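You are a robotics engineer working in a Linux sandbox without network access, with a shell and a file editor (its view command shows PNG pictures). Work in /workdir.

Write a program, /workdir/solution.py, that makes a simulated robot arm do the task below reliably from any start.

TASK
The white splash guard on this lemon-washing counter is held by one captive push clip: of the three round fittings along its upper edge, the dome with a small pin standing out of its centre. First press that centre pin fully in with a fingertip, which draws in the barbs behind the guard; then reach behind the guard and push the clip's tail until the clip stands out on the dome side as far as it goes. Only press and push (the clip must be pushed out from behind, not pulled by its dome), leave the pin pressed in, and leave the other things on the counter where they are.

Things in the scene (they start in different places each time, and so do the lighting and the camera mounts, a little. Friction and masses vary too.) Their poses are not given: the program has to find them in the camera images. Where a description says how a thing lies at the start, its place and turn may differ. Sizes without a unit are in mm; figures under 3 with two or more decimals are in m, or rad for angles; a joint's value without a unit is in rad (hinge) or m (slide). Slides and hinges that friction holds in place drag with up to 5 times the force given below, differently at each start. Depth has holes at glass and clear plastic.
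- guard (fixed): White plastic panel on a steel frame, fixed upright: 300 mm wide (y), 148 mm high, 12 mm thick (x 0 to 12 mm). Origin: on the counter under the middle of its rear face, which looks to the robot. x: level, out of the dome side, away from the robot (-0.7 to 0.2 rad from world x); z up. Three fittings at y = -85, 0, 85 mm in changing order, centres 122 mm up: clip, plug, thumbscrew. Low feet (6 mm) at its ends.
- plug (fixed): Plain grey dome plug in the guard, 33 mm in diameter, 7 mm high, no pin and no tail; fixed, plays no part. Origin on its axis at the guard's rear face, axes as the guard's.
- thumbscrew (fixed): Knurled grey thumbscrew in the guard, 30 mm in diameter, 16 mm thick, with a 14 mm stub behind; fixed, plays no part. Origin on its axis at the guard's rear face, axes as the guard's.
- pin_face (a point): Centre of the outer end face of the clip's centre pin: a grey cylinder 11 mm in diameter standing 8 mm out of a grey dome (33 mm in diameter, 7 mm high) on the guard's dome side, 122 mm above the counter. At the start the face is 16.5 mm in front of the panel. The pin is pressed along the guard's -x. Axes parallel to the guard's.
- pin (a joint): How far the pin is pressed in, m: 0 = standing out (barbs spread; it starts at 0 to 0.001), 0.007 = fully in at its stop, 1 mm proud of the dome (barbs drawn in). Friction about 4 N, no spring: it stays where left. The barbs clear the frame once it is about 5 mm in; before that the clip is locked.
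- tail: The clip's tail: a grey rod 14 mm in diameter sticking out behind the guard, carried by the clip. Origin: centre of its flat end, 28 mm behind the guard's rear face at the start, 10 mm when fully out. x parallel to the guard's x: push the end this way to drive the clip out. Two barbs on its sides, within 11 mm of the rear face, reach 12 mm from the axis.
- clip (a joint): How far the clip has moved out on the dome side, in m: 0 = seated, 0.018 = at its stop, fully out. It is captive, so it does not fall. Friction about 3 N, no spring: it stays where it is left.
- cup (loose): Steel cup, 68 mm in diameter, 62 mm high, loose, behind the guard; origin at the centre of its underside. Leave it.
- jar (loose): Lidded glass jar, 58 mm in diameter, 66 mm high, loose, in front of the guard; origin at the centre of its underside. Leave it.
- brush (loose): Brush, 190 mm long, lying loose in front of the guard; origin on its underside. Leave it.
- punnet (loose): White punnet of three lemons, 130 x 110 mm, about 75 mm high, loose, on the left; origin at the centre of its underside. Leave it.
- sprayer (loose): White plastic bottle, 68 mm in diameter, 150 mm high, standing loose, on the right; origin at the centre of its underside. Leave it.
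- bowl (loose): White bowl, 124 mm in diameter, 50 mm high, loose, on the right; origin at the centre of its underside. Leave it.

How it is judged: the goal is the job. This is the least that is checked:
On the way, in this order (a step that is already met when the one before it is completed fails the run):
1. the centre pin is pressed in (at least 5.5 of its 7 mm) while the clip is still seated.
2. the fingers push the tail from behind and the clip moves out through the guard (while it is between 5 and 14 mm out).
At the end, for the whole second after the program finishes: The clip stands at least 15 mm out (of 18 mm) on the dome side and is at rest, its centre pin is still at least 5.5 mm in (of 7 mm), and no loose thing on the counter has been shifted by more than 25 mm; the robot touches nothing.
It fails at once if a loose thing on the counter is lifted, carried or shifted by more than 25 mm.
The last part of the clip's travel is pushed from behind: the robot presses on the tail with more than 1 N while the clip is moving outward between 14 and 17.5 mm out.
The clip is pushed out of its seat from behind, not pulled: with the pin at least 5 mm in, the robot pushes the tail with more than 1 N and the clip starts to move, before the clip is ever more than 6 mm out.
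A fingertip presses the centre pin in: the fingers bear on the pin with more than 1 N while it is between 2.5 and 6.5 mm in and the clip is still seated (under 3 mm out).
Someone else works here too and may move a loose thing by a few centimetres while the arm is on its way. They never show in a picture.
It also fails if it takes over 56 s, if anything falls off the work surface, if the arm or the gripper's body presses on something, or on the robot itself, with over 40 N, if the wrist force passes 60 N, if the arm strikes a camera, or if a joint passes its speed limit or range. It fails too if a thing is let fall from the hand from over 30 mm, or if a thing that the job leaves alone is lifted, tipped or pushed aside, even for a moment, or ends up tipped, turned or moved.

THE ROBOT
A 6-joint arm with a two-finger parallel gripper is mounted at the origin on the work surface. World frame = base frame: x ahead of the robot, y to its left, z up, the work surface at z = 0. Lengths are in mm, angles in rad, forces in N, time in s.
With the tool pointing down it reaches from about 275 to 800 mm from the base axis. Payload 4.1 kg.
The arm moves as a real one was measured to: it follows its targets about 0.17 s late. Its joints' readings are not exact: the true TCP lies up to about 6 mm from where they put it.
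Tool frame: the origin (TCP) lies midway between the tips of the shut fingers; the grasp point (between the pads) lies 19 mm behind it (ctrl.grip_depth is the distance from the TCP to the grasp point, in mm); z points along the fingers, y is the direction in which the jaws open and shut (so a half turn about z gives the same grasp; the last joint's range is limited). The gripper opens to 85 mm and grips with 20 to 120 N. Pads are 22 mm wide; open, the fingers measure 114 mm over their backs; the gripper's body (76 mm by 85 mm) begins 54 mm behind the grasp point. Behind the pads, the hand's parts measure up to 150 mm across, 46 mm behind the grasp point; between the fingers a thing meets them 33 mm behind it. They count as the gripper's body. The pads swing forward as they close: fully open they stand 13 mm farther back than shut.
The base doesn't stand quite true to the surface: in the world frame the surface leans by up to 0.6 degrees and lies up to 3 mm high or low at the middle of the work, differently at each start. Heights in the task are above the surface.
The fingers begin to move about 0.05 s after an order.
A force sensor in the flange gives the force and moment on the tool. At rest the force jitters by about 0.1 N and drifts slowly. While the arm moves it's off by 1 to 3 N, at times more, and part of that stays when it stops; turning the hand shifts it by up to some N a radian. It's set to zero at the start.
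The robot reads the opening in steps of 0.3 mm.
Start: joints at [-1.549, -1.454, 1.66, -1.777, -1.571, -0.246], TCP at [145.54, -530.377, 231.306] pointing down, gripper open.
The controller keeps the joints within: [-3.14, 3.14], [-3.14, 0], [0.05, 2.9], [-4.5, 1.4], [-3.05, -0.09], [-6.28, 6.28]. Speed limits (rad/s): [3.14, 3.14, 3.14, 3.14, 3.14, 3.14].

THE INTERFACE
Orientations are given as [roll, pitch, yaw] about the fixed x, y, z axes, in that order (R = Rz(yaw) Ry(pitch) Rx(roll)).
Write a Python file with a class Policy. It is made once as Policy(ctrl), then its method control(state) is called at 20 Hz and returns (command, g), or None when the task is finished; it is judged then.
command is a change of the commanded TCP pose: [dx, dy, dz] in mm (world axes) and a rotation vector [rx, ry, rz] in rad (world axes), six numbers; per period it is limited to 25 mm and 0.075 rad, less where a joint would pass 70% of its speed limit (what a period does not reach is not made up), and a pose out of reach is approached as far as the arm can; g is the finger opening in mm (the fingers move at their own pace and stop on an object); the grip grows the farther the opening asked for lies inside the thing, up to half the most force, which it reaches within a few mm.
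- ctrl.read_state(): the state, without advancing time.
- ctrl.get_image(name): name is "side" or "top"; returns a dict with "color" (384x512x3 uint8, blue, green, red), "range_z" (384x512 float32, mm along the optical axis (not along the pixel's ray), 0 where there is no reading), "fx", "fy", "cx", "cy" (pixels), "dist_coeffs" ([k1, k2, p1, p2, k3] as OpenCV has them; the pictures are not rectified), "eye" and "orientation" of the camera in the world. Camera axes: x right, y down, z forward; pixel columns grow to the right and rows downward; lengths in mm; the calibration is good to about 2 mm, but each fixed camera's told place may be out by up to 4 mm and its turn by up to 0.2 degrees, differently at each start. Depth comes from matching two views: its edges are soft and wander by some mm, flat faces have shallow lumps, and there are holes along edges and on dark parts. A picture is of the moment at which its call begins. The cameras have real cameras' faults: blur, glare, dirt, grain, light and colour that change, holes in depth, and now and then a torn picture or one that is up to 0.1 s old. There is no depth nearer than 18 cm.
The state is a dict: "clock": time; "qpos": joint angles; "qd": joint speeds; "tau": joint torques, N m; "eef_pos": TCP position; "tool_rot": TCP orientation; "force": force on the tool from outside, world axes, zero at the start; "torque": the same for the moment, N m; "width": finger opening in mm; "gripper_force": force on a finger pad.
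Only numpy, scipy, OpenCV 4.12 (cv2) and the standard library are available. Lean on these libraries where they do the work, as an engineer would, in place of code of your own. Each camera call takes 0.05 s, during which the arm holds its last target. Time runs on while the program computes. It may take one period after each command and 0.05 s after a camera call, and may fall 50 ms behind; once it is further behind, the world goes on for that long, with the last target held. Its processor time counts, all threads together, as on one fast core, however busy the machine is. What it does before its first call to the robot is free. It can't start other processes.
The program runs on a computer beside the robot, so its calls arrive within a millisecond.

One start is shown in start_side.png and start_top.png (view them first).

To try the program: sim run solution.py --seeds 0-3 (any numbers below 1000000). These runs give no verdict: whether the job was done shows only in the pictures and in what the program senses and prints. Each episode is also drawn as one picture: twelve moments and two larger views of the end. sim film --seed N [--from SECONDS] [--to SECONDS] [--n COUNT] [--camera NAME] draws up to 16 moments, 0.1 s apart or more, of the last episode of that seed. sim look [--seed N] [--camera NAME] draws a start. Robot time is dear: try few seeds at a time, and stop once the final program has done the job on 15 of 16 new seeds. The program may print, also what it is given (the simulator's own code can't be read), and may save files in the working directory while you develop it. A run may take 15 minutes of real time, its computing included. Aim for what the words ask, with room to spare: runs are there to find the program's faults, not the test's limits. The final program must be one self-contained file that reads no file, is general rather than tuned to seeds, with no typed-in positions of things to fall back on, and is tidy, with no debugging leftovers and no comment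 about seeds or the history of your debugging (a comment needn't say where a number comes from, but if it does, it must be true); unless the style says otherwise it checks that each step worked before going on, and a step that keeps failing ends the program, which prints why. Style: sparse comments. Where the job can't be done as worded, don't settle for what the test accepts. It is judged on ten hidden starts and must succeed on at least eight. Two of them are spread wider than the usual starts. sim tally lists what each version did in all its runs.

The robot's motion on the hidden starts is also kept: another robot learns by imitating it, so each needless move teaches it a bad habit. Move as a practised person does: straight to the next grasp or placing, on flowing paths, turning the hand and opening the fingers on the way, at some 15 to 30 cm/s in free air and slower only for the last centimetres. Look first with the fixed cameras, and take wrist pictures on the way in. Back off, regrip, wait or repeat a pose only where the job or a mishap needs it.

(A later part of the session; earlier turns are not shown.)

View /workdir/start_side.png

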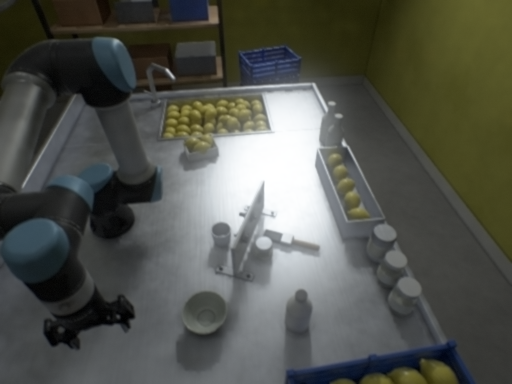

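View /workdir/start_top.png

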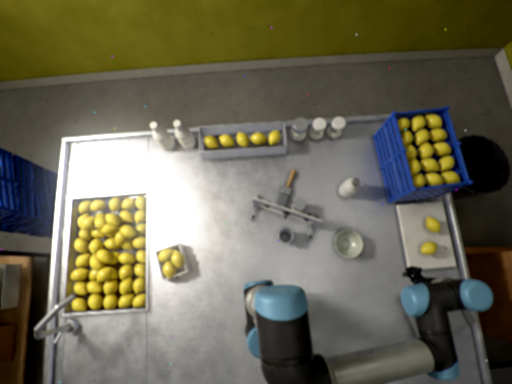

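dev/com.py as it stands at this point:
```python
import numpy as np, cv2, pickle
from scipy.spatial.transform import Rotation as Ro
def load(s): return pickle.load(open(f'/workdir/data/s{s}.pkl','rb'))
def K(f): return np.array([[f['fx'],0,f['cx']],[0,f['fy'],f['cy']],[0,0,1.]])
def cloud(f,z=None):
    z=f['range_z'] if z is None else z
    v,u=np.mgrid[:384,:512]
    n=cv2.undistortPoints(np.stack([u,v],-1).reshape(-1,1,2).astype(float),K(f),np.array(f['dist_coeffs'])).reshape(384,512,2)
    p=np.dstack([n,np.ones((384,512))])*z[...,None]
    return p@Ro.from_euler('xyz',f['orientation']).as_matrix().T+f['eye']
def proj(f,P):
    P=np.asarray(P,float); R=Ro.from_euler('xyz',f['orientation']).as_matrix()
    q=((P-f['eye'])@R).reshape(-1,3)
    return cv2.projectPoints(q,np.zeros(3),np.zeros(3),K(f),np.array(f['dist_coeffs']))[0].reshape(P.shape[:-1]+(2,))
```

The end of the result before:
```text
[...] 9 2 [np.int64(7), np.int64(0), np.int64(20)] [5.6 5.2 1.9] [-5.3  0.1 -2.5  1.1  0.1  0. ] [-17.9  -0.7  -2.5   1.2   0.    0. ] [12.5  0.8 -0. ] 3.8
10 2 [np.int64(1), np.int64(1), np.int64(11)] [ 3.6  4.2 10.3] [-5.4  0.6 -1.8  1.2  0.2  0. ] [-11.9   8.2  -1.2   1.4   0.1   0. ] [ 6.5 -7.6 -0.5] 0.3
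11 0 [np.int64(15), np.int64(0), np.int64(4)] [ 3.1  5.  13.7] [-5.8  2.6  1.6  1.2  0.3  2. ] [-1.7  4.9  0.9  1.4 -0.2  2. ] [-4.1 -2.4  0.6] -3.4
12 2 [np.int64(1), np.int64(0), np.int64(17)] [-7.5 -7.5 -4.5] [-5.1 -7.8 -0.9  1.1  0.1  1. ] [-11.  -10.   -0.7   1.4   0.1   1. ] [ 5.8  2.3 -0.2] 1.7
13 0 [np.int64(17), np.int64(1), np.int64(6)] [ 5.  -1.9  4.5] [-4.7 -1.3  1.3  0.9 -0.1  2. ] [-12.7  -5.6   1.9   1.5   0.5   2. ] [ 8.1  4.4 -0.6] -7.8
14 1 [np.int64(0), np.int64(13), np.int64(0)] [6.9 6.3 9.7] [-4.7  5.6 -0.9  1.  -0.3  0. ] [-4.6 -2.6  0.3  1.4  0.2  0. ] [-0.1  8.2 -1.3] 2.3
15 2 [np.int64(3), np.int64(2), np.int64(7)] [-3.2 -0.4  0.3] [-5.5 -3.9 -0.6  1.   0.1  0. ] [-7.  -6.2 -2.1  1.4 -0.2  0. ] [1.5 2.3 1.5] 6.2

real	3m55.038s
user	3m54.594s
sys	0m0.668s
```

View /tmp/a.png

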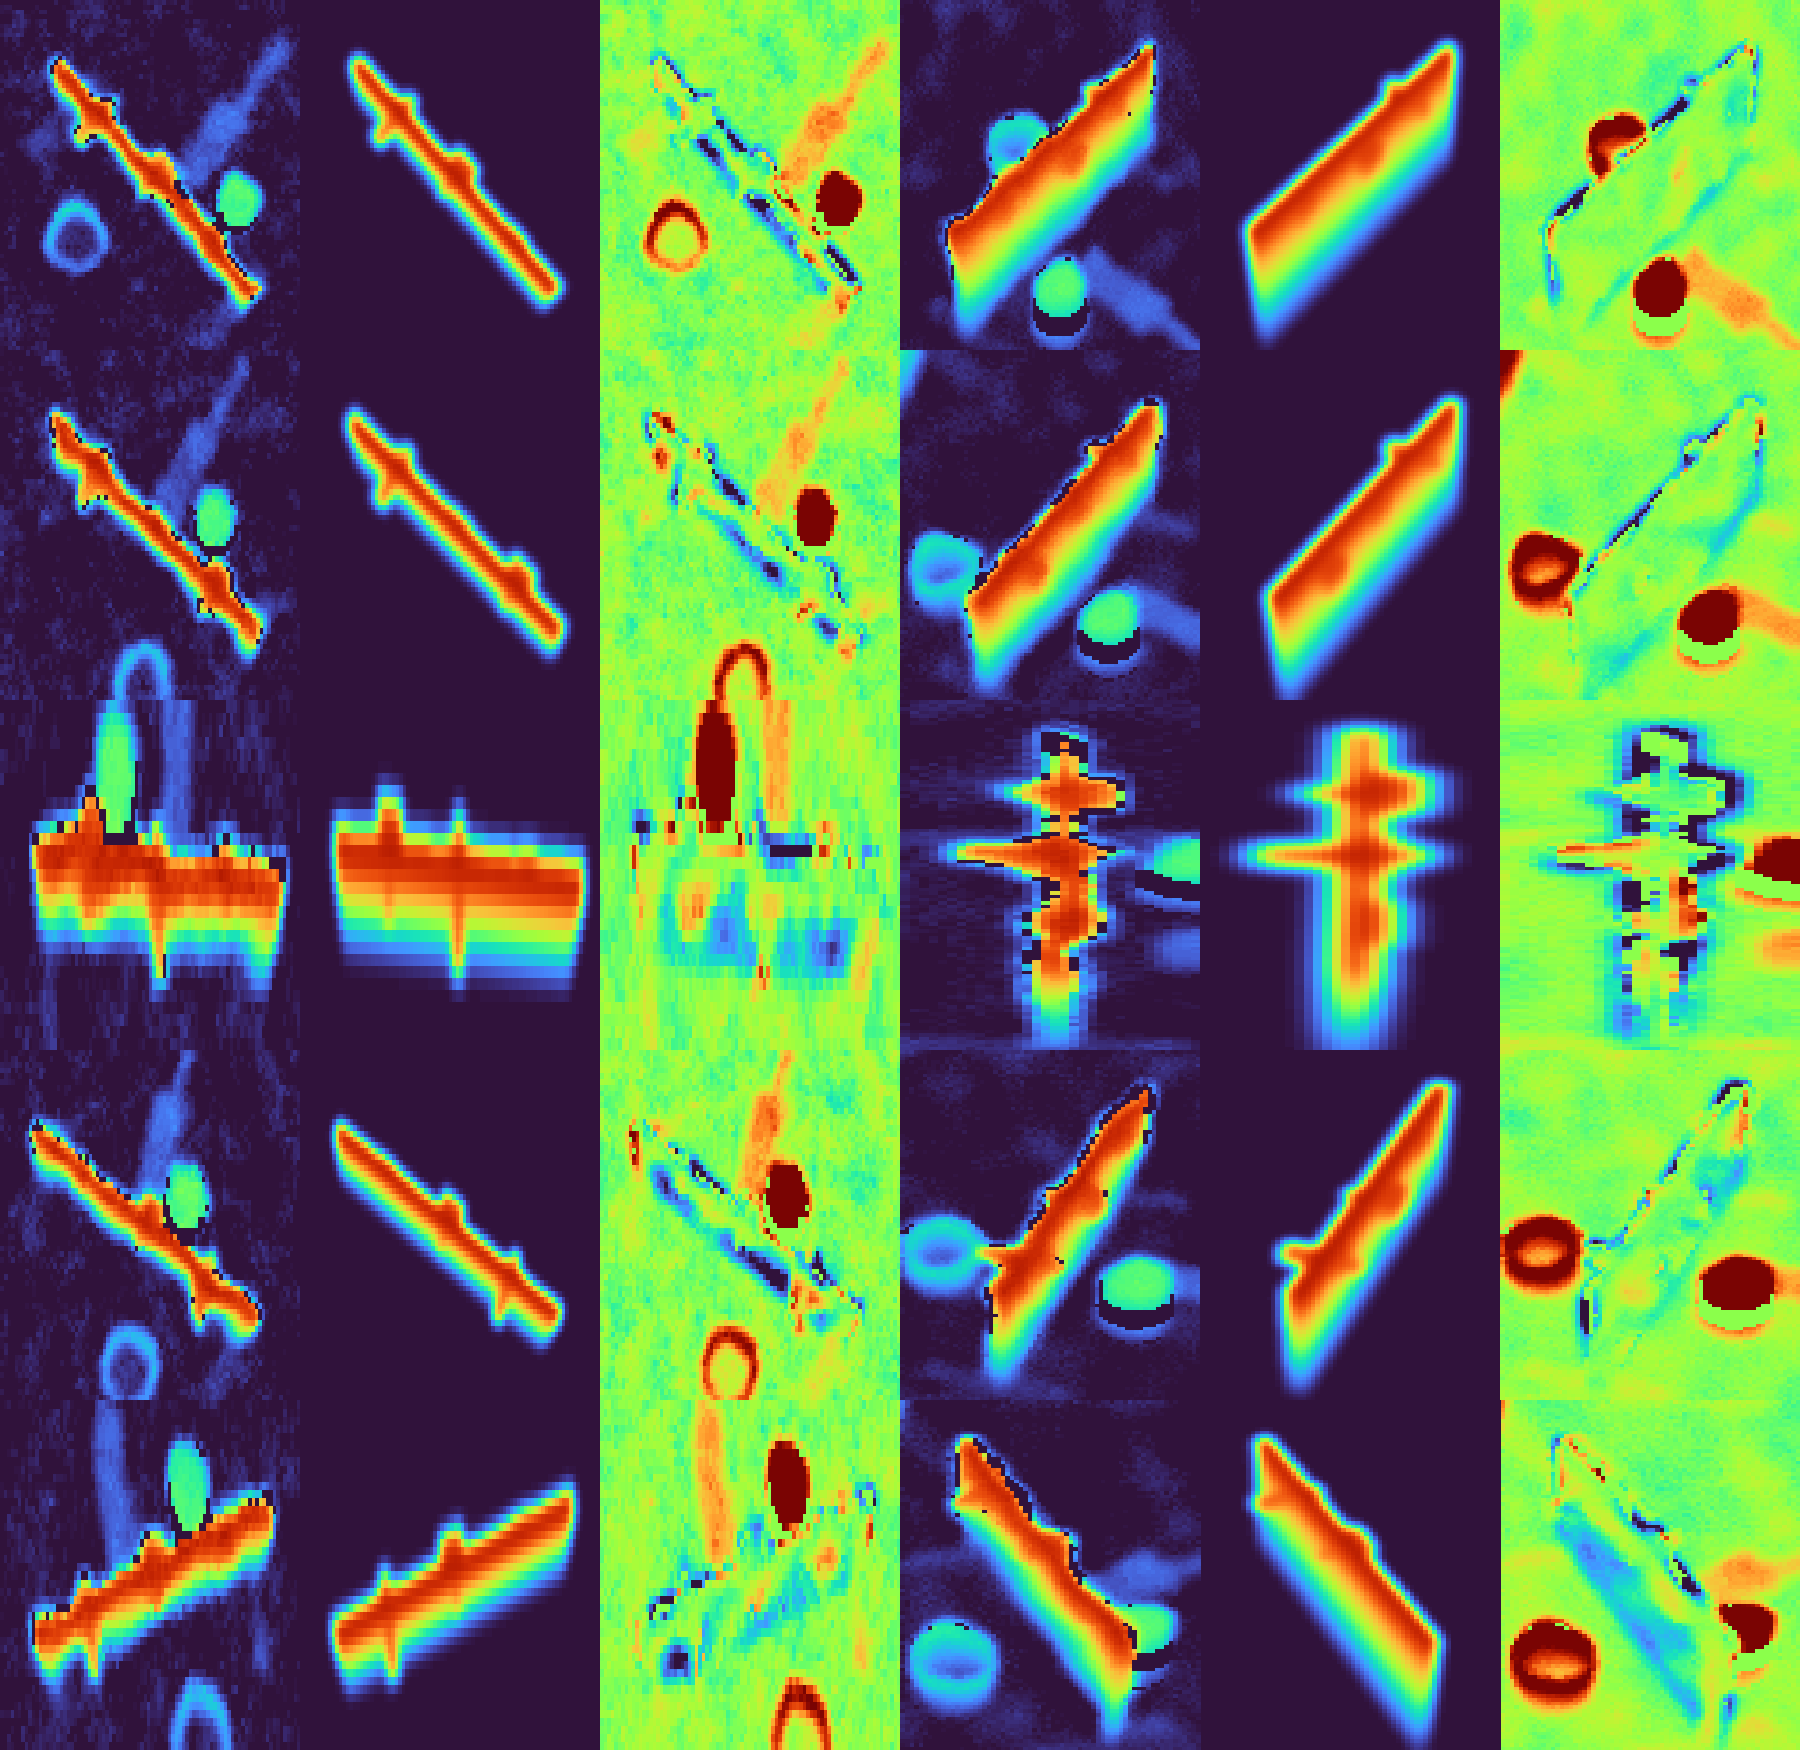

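```bash
cd /workdir; cat > solution.py <<'E'
"""Release the splash guard's push clip: press its pin, then push its tail from behind."""
import itertools

import cv2
import numpy as np
from scipy import optimize
from scipy.spatial.transform import Rotation

DT = 0.05

# Guard frame, mm.
WIDTH, HEIGHT, THICK = 300.0, 148.0, 12.0
SLOTS = (-85.0, 0.0, 85.0)
AXIS_Z = 122.0
PIN_OUT, PIN_IN = 28.5, 21.5
TAIL_SEATED, TAIL_OUT = -28.0, -10.0

PAD_HALF = 11.0
TIP_Z = AXIS_Z - 11.0
DEPTH_BLUR = {"top": 1.05, "side": 1.4}  # pixels
CLUTTER_Z = 72.0


class Failure(Exception):
    pass


def yaw_matrix(yaw):
    return Rotation.from_euler("z", yaw).as_matrix()


def guard_boxes(clip=None, screw=None):
    """The guard and its fittings as (low corner, high corner) boxes."""
    boxes = [((0, -WIDTH / 2, 0), (THICK, WIDTH / 2, HEIGHT))]
    for slot, y in enumerate(SLOTS):
        rods = [(THICK, THICK + 16, 14), (-14, 0, 4)] if slot == screw else [(THICK, THICK + 5, 13)]
        if slot == clip:
            rods += [(TAIL_SEATED, 0, 6.5), (THICK, PIN_OUT, 5)]
        boxes += [((x0, y - r, AXIS_Z - r), (x1, y + r, AXIS_Z + r)) for x0, x1, r in rods]
    return np.array(boxes, np.float32)


class View:
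    """One camera's depth as points, with z measured from the counter."""

    def __init__(self, name, frames):
        shot = frames[0]
        self.blur = DEPTH_BLUR[name]
        stack = np.sort([f["range_z"] for f in frames], axis=0)
        count = np.count_nonzero(stack, axis=0)
        middle = [len(frames) - 1 - k for k in (np.maximum(count - 1, 0) // 2, count // 2)]
        depth = np.take_along_axis(stack, np.array(middle), 0).mean(0)
        depth[count < 2] = np.nan

        matrix = np.array([[shot["fx"], 0, shot["cx"]], [0, shot["fy"], shot["cy"]], [0, 0, 1]])
        rot = Rotation.from_euler("xyz", shot["orientation"]).as_matrix()
        grid, _ = cv2.initInverseRectificationMap(
            matrix, np.array(shot["dist_coeffs"]), None, np.eye(3), depth.shape[::-1], cv2.CV_32FC2)
        self.rays = cv2.transform(grid, rot)
        self.eye = np.array(shot["eye"], float)
        self.points = self.eye + self.rays * depth[..., None]

        p = self.points[::2, ::2].reshape(-1, 3)
        p = p[(p[:, 0] > 250) & (p[:, 0] < 750) & (abs(p[:, 1]) < 350) & (abs(p[:, 2]) < 20)]
        if len(p) < 300:
            raise Failure(f"the {name} camera does not see the counter")
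        design = np.c_[p[:, :2], np.ones(len(p))]
        keep = np.ones(len(p), bool)
        for _ in range(4):
            self.plane = np.linalg.lstsq(design[keep], p[keep, 2], rcond=None)[0]
            error = p[:, 2] - design @ self.plane
            keep = abs(error) < 2.5 * error[keep].std()
        self.points[..., 2] -= self.counter_z(self.points)
        self.eye[2] -= self.counter_z(self.eye)
        self.rays[..., 2] -= self.rays[..., :2] @ self.plane[:2]

    def counter_z(self, p):
        return p[..., :2] @ self.plane[:2] + self.plane[2]

    def find_ridge(self):
        """Rough (x, y, yaw) of a free-standing ridge of the guard's length and height."""
        cell, corner, size = 8.0, np.array([150.0, -550.0]), (90, 138)
        p = self.points.reshape(-1, 3)
        p = p[(p[:, 2] > 100) & (p[:, 2] < HEIGHT + 25)]
        span = np.c_[corner, corner + cell * np.array(size)]
        tall = (np.histogram2d(p[:, 0], p[:, 1], size, span)[0] > 0).astype(np.float32)
        offsets = np.moveaxis(np.mgrid[-24:25, -24:25], 0, -1) * cell
        best = (-np.inf, None)
        for yaw in np.arange(-1.4, 1.1, 0.05):
            across, along = np.moveaxis(abs(offsets @ yaw_matrix(yaw)[:2, :2]), -1, 0)
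            ridge = (across < 8) & (along < WIDTH / 2)
            moat = (across < 50) & (along < WIDTH / 2 + 35) & ((across > 22) | (along > WIDTH / 2 + 8))
            score = cv2.filter2D(tall, -1, ridge / ridge.sum() - 2.0 * moat / moat.sum(),
                                 borderType=cv2.BORDER_CONSTANT)
            index = np.unravel_index(score.argmax(), size)
            if score[index] > best[0]:
                best = score[index], np.r_[corner + cell * (np.array(index) + 0.5), yaw]
        if best[0] < 0.45:
            raise Failure("the guard is not in the top picture")
        x, y, yaw = best[1]
        return np.array([x - np.cos(yaw) * THICK / 2, y - np.sin(yaw) * THICK / 2, yaw])

    def focus(self, pose):
        """Keep only the pixels around the guard, with rays at twice the resolution."""
        rot = yaw_matrix(pose[2])
        local = (self.points - [*pose[:2], 0]) @ rot
        near = (abs(local[..., 0] - THICK / 2) < 45) & (abs(local[..., 1]) < WIDTH / 2 + 25)
        near &= (local[..., 2] > CLUTTER_Z) & (local[..., 2] < HEIGHT + 15)
        if near.sum() < 100:
            raise Failure("a camera's view of the guard is blocked")
        u, v, w, h = cv2.boundingRect(near.astype(np.uint8))
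        window = np.s_[max(v - 5, 0):v + h + 5, max(u - 5, 0):u + w + 5]
        self.seen = np.maximum(self.points[window][..., 2], CLUTTER_Z)
        band = cv2.dilate(near[window].astype(np.uint8), np.ones((11, 11), np.uint8))
        self.used = (band > 0) & (self.seen < HEIGHT + 15)
        self.fine = cv2.resize(band, None, fx=2, fy=2, interpolation=cv2.INTER_NEAREST) > 0
        self.fine_rays = cv2.resize(self.rays[window], None, fx=2, fy=2)[self.fine].T

    def mismatch(self, pose, boxes):
        """Ray-cast and blurred heights of the boxes, less the measured heights."""
        back = yaw_matrix(-pose[2]).astype(np.float32)
        eye = back @ (self.eye - [*pose[:2], 0]).astype(np.float32)
        rays = back @ self.fine_rays
        with np.errstate(divide="ignore", invalid="ignore"):
            low, high = ((boxes[:, k] - eye)[..., None] / rays for k in (0, 1))
        enter, leave = np.minimum(low, high).max(1), np.maximum(low, high).min(1)
        image = np.zeros(self.fine.shape, np.float32)
        image[self.fine] = np.where(enter < leave, eye[2] + enter * rays[2], 0).max(0)
        image = cv2.GaussianBlur(image, (0, 0), 2 * self.blur + 0.1)
        image = cv2.resize(image, self.seen.shape[::-1], interpolation=cv2.INTER_AREA)
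        return (np.maximum(image, CLUTTER_Z) - self.seen)[self.used]

    def cost(self, pose, boxes):
        return np.hypot(self.mismatch(pose, boxes), 8.0).sum()

    def fit(self, pose, boxes):
        steps = np.diag([1.5, 1.5, 0.015])

        def jacobian(q, boxes):
            return np.transpose([(self.mismatch(q + s, boxes) - self.mismatch(q - s, boxes)) / (2 * s.sum())
                                 for s in steps])

        return optimize.least_squares(self.mismatch, pose, jacobian, args=(boxes,), loss="soft_l1",
                                      f_scale=8.0, x_scale=steps.diagonal(), ftol=3e-3, max_nfev=8).x


def locate_clip(views):
    """Return the guard's world origin, its yaw, and the y of the clip on it."""
    rough = views[0].find_ridge()
    for view in views:
        view.focus(rough)
    poses = [view.fit(rough, guard_boxes()) for view in views]
    costs = {order: sum(v.cost(p, guard_boxes(*order)) for v, p in zip(views, poses))
             for order in itertools.permutations(range(3), 2)}
    order = min(costs, key=costs.get)
    poses = [view.fit(pose, guard_boxes(*order)) for view, pose in zip(views, poses)]
    locate_clip.dbg = rough, poses, costs, order
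    pose = np.mean(poses, axis=0)
    origin = np.r_[pose[:2], np.mean([view.counter_z(pose) for view in views])]
    return origin, pose[2], SLOTS[order[0]]
E
cat > dev/tp.py <<'E'
import sys,time; sys.path[:0]=['dev','.']
from com import *
import solution as S, glob
cv2.setNumThreads(1)
N=int(sys.argv[1])
for s in sorted(int(g[6:-4]) for g in glob.glob('data/s*.pkl')):
    st,fr=load(s); t=time.process_time()
    V=[S.View(n,fr[n][:N]) for n in('top','side')]; t1=time.process_time()
    o,yaw,y=S.locate_clip(V); t2=time.process_time()
    r,P,c,order=S.locate_clip.dbg; R=S.yaw_matrix(yaw)[:2,:2]
    m=[]
    for v,p in zip(V,P):
        cc={k:v.cost(p,S.guard_boxes(*k)) for k in c}; m.append(round(min(x for k,x in cc.items() if k[0]!=order[0])-cc[order]))
    print(s,o.round(1),round(yaw,3),order,'margin',round(min(v for k,v in c.items() if k[0]!=order[0])-c[order]),m,'diff',((P[0]-P[1])[:2]@R).round(1),(P[0]-P[1])[2].round(3),'rough',((r-P[0])[:2]@R).round(1),'t %.2f %.2f'%(t1-t,t2-t1), [round(v.cost(p,S.guard_boxes(*order))/v.used.sum(),1) for v,p in zip(V,P)])
E
OPENBLAS_NUM_THREADS=1 python3 dev/tp.py 5;OPENBLAS_NUM_THREADS=1 python3 dev/tp.py 3
```

```text
0 [481.3 -53.6   2.5] -0.805 (2, 1) margin 1594 [910, 713] diff [1.6 7.1] 0.009 rough [ 2.3 -0.3] t 0.38 0.54 [np.float64(9.3), np.float64(8.6)]
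1 [517.7   7.4  -2.9] -0.682 (2, 0) margin 1947 [814, 959] diff [-7.5  6. ] 0.008 rough [ 2.  -1.3] t 0.23 0.46 [np.float64(9.4), np.float64(8.4)]
2 [546.9 -67.2  -1.5] -0.134 (1, 2) margin 2620 [873, 1854] diff [ 2.7 -7.8] -0.011 rough [ 0.7 -1.8] t 0.15 0.42 [np.float64(9.3), np.float64(10.5)]
3 [513.  -65.3  -3.8] -0.475 (0, 1) margin 2375 [988, 1621] diff [ 2.  -2.1] 0.014 rough [1.4 4.7] t 0.19 0.46 [np.float64(9.5), np.float64(9.3)]
4 [536.   11.9   1. ] 0.341 (2, 1) margin 1820 [502, 1239] diff [ 1.7 -0.9] -0.031 rough [-1.6  9.5] t 0.20 0.44 [np.float64(9.1), np.float64(9.3)]
5 [ 590.6 -207.6   -2.5] -0.212 (0, 2) margin 2430 [646, 2064] diff [2.3 2. ] -0.006 rough [-3.4 -2.7] t 0.14 0.45 [np.float64(9.2), np.float64(9.6)]
6 [513.1  67.2   2.6] -0.221 (2, 1) margin 2339 [932, 1289] diff [ 0.1 -2.5] 0.022 rough [ 0.2 13.6] t 0.14 0.44 [np.float64(9.2), np.float64(9.1)]
7 [ 5.451e+02 -1.300e+02 -1.000e-01] -0.282 (1, 2) margin 2046 [709, 1456] diff [ 2.8 -3.3] -0.009 rough [ 3.4 -3.4] t 0.14 0.44 [np.float64(9.0), np.float64(9.9)]
8 [5.435e+02 4.050e+01 2.000e-01] -0.521 (2, 0) margin 1262 [694, 693] diff [ 1.3 -1. ] 0.012 rough [-3.2 -0.6] t 0.14 0.43 [np.float64(9.2), np.float64(8.7)]
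9 [505.6  96.   -6.8] -0.746 (2, 0) margin 1565 [1178, 405] diff [12.9  1.5] 0.001 rough [0.9 8.9] t 0.14 0.45 [np.float64(9.1), np.float64(8.5)]
10 [505.1  62.3   4. ] -0.543 (2, 0) margin 1490 [913, 637] diff [ 6.5 -5.8] -0.004 rough [-1.5  7.3] t 0.14 0.43 [np.float64(9.1), np.float64(8.5)]
11 [527.7  53.7  -1.5] -0.946 (0, 2) margin 1027 [1038, 63] diff [-3.6 -2.3] 0.01 rough [-1.3 -8. ] t 0.16 0.45 [np.float64(9.6), np.float64(8.4)]
12 [450.8   3.5   1.7] -0.445 (2, 1) margin 1813 [890, 804] diff [5.9 2.2] -0.0 rough [-0. -3.] t 0.14 0.43 [np.float64(9.2), np.float64(8.7)]
13 [558.4  -3.2   1.1] -0.231 (0, 2) margin 2033 [772, 1373] diff [8.3 3.8] 0.001 rough [0.9 2. ] t 0.14 0.45 [np.float64(8.9), np.float64(10.1)]
14 [547.7  45.5   1.9] -0.083 (1, 0) margin 1950 [846, 1127] diff [-0.   7.7] -0.017 rough [-0.4  5. ] t 0.18 0.42 [np.float64(9.5), np.float64(9.1)]
15 [537.1 172.3   0. ] -0.574 (2, 0) margin 829 [219, 503] diff [1.5 0.2] 0.014 rough [-0.2  6. ] t 0.18 0.44 [np.float64(9.6), np.float64(8.6)]
0 [481.6 -53.5   2.5] -0.803 (2, 1) margin 1501 [747, 800] diff [1.8 6.1] 0.011 rough [-3.5  5.4] t 0.16 0.48 [np.float64(9.2), np.float64(8.5)]
1 [518.    7.9  -2.9] -0.683 (2, 0) margin 1835 [732, 1067] diff [-7.2  6.1] 0.006 rough [ 1.9 -1.9] t 0.18 0.47 [np.float64(9.3), np.float64(8.3)]
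2 [547.1 -66.8  -1.5] -0.133 (1, 2) margin 2389 [842, 1543] diff [ 2.3 -7.2] -0.008 rough [ 0.7 -2.5] t 0.20 0.43 [np.float64(9.2), np.float64(10.4)]
3 [513.2 -65.1  -3.7] -0.473 (0, 1) margin 2068 [939, 1608] diff [ 1.9 -3.3] 0.012 rough [-2.2 -6. ] t 0.15 0.54 [np.float64(9.3), np.float64(9.3)]
4 [536.   11.8   0.9] 0.341 (2, 1) margin 1772 [411, 1304] diff [1.8 0.1] -0.026 rough [-1.6  9.2] t 0.15 0.50 [np.float64(8.9), np.float64(9.0)]
5 [ 590.4 -207.3   -2.5] -0.212 (0, 2) margin 1987 [584, 1660] diff [1.8 2.7] -0.008 rough [-2.9 -3.3] t 0.16 0.47 [np.float64(9.2), np.float64(9.5)]
6 [512.9  66.8   2.6] -0.221 (2, 1) margin 1655 [845, 983] diff [ 0.1 -2.7] 0.014 rough [-3.9 -3.2] t 0.16 0.49 [np.float64(9.1), np.float64(9.2)]
7 [ 5.451e+02 -1.302e+02 -2.000e-01] -0.281 (1, 2) margin 1630 [572, 1131] diff [ 2.9 -3.9] -0.013 rough [ 3.2 -3. ] t 0.18 0.50 [np.float64(9.0), np.float64(9.8)]
8 [5.432e+02 3.960e+01 3.000e-01] -0.524 (2, 0) margin 1253 [698, 645] diff [1.  0.1] 0.013 rough [-0.3 10.7] t 0.14 0.44 [np.float64(9.1), np.float64(8.6)]
9 [506.1  96.4  -6.8] -0.746 (2, 0) margin 1071 [903, 384] diff [12.7  2.1] -0.002 rough [0.9 8. ] t 0.15 0.59 [np.float64(9.1), np.float64(8.4)]
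10 [504.3  61.2   4. ] -0.542 (2, 0) margin 1231 [720, 519] diff [ 6.6 -7.6] 0.0 rough [-1.5  9.5] t 0.20 0.64 [np.float64(8.9), np.float64(8.5)]
11 [527.3  53.7  -1.5] -0.943 (0, 2) margin 1002 [958, 84] diff [-3.8 -1.9] 0.019 rough [-0.9 -7.9] t 0.20 0.67 [np.float64(9.4), np.float64(8.4)]
12 [450.9   4.1   1.8] -0.445 (2, 1) margin 1584 [772, 598] diff [5.4 1.7] 0.004 rough [ 0.4 -3.3] t 0.20 0.63 [np.float64(9.1), np.float64(8.7)]
13 [557.9  -3.8   1.2] -0.232 (0, 2) margin 1825 [725, 1125] diff [8.7 5.1] 0.008 rough [0.9 2.1] t 0.20 0.66 [np.float64(8.9), np.float64(10.0)]
14 [547.6  44.6   2. ] -0.08 (1, 0) margin 1912 [767, 1141] diff [0.4 8.5] -0.019 rough [ 0.1 -2.2] t 0.21 0.62 [np.float64(9.5), np.float64(8.8)]
15 [537.1 172.5  -0. ] -0.573 (2, 0) margin 503 [162, 319] diff [ 1.7 -0.8] 0.013 rough [-0.1  6.4] t 0.20 0.66 [np.float64(10.0), np.float64(8.5)]
```

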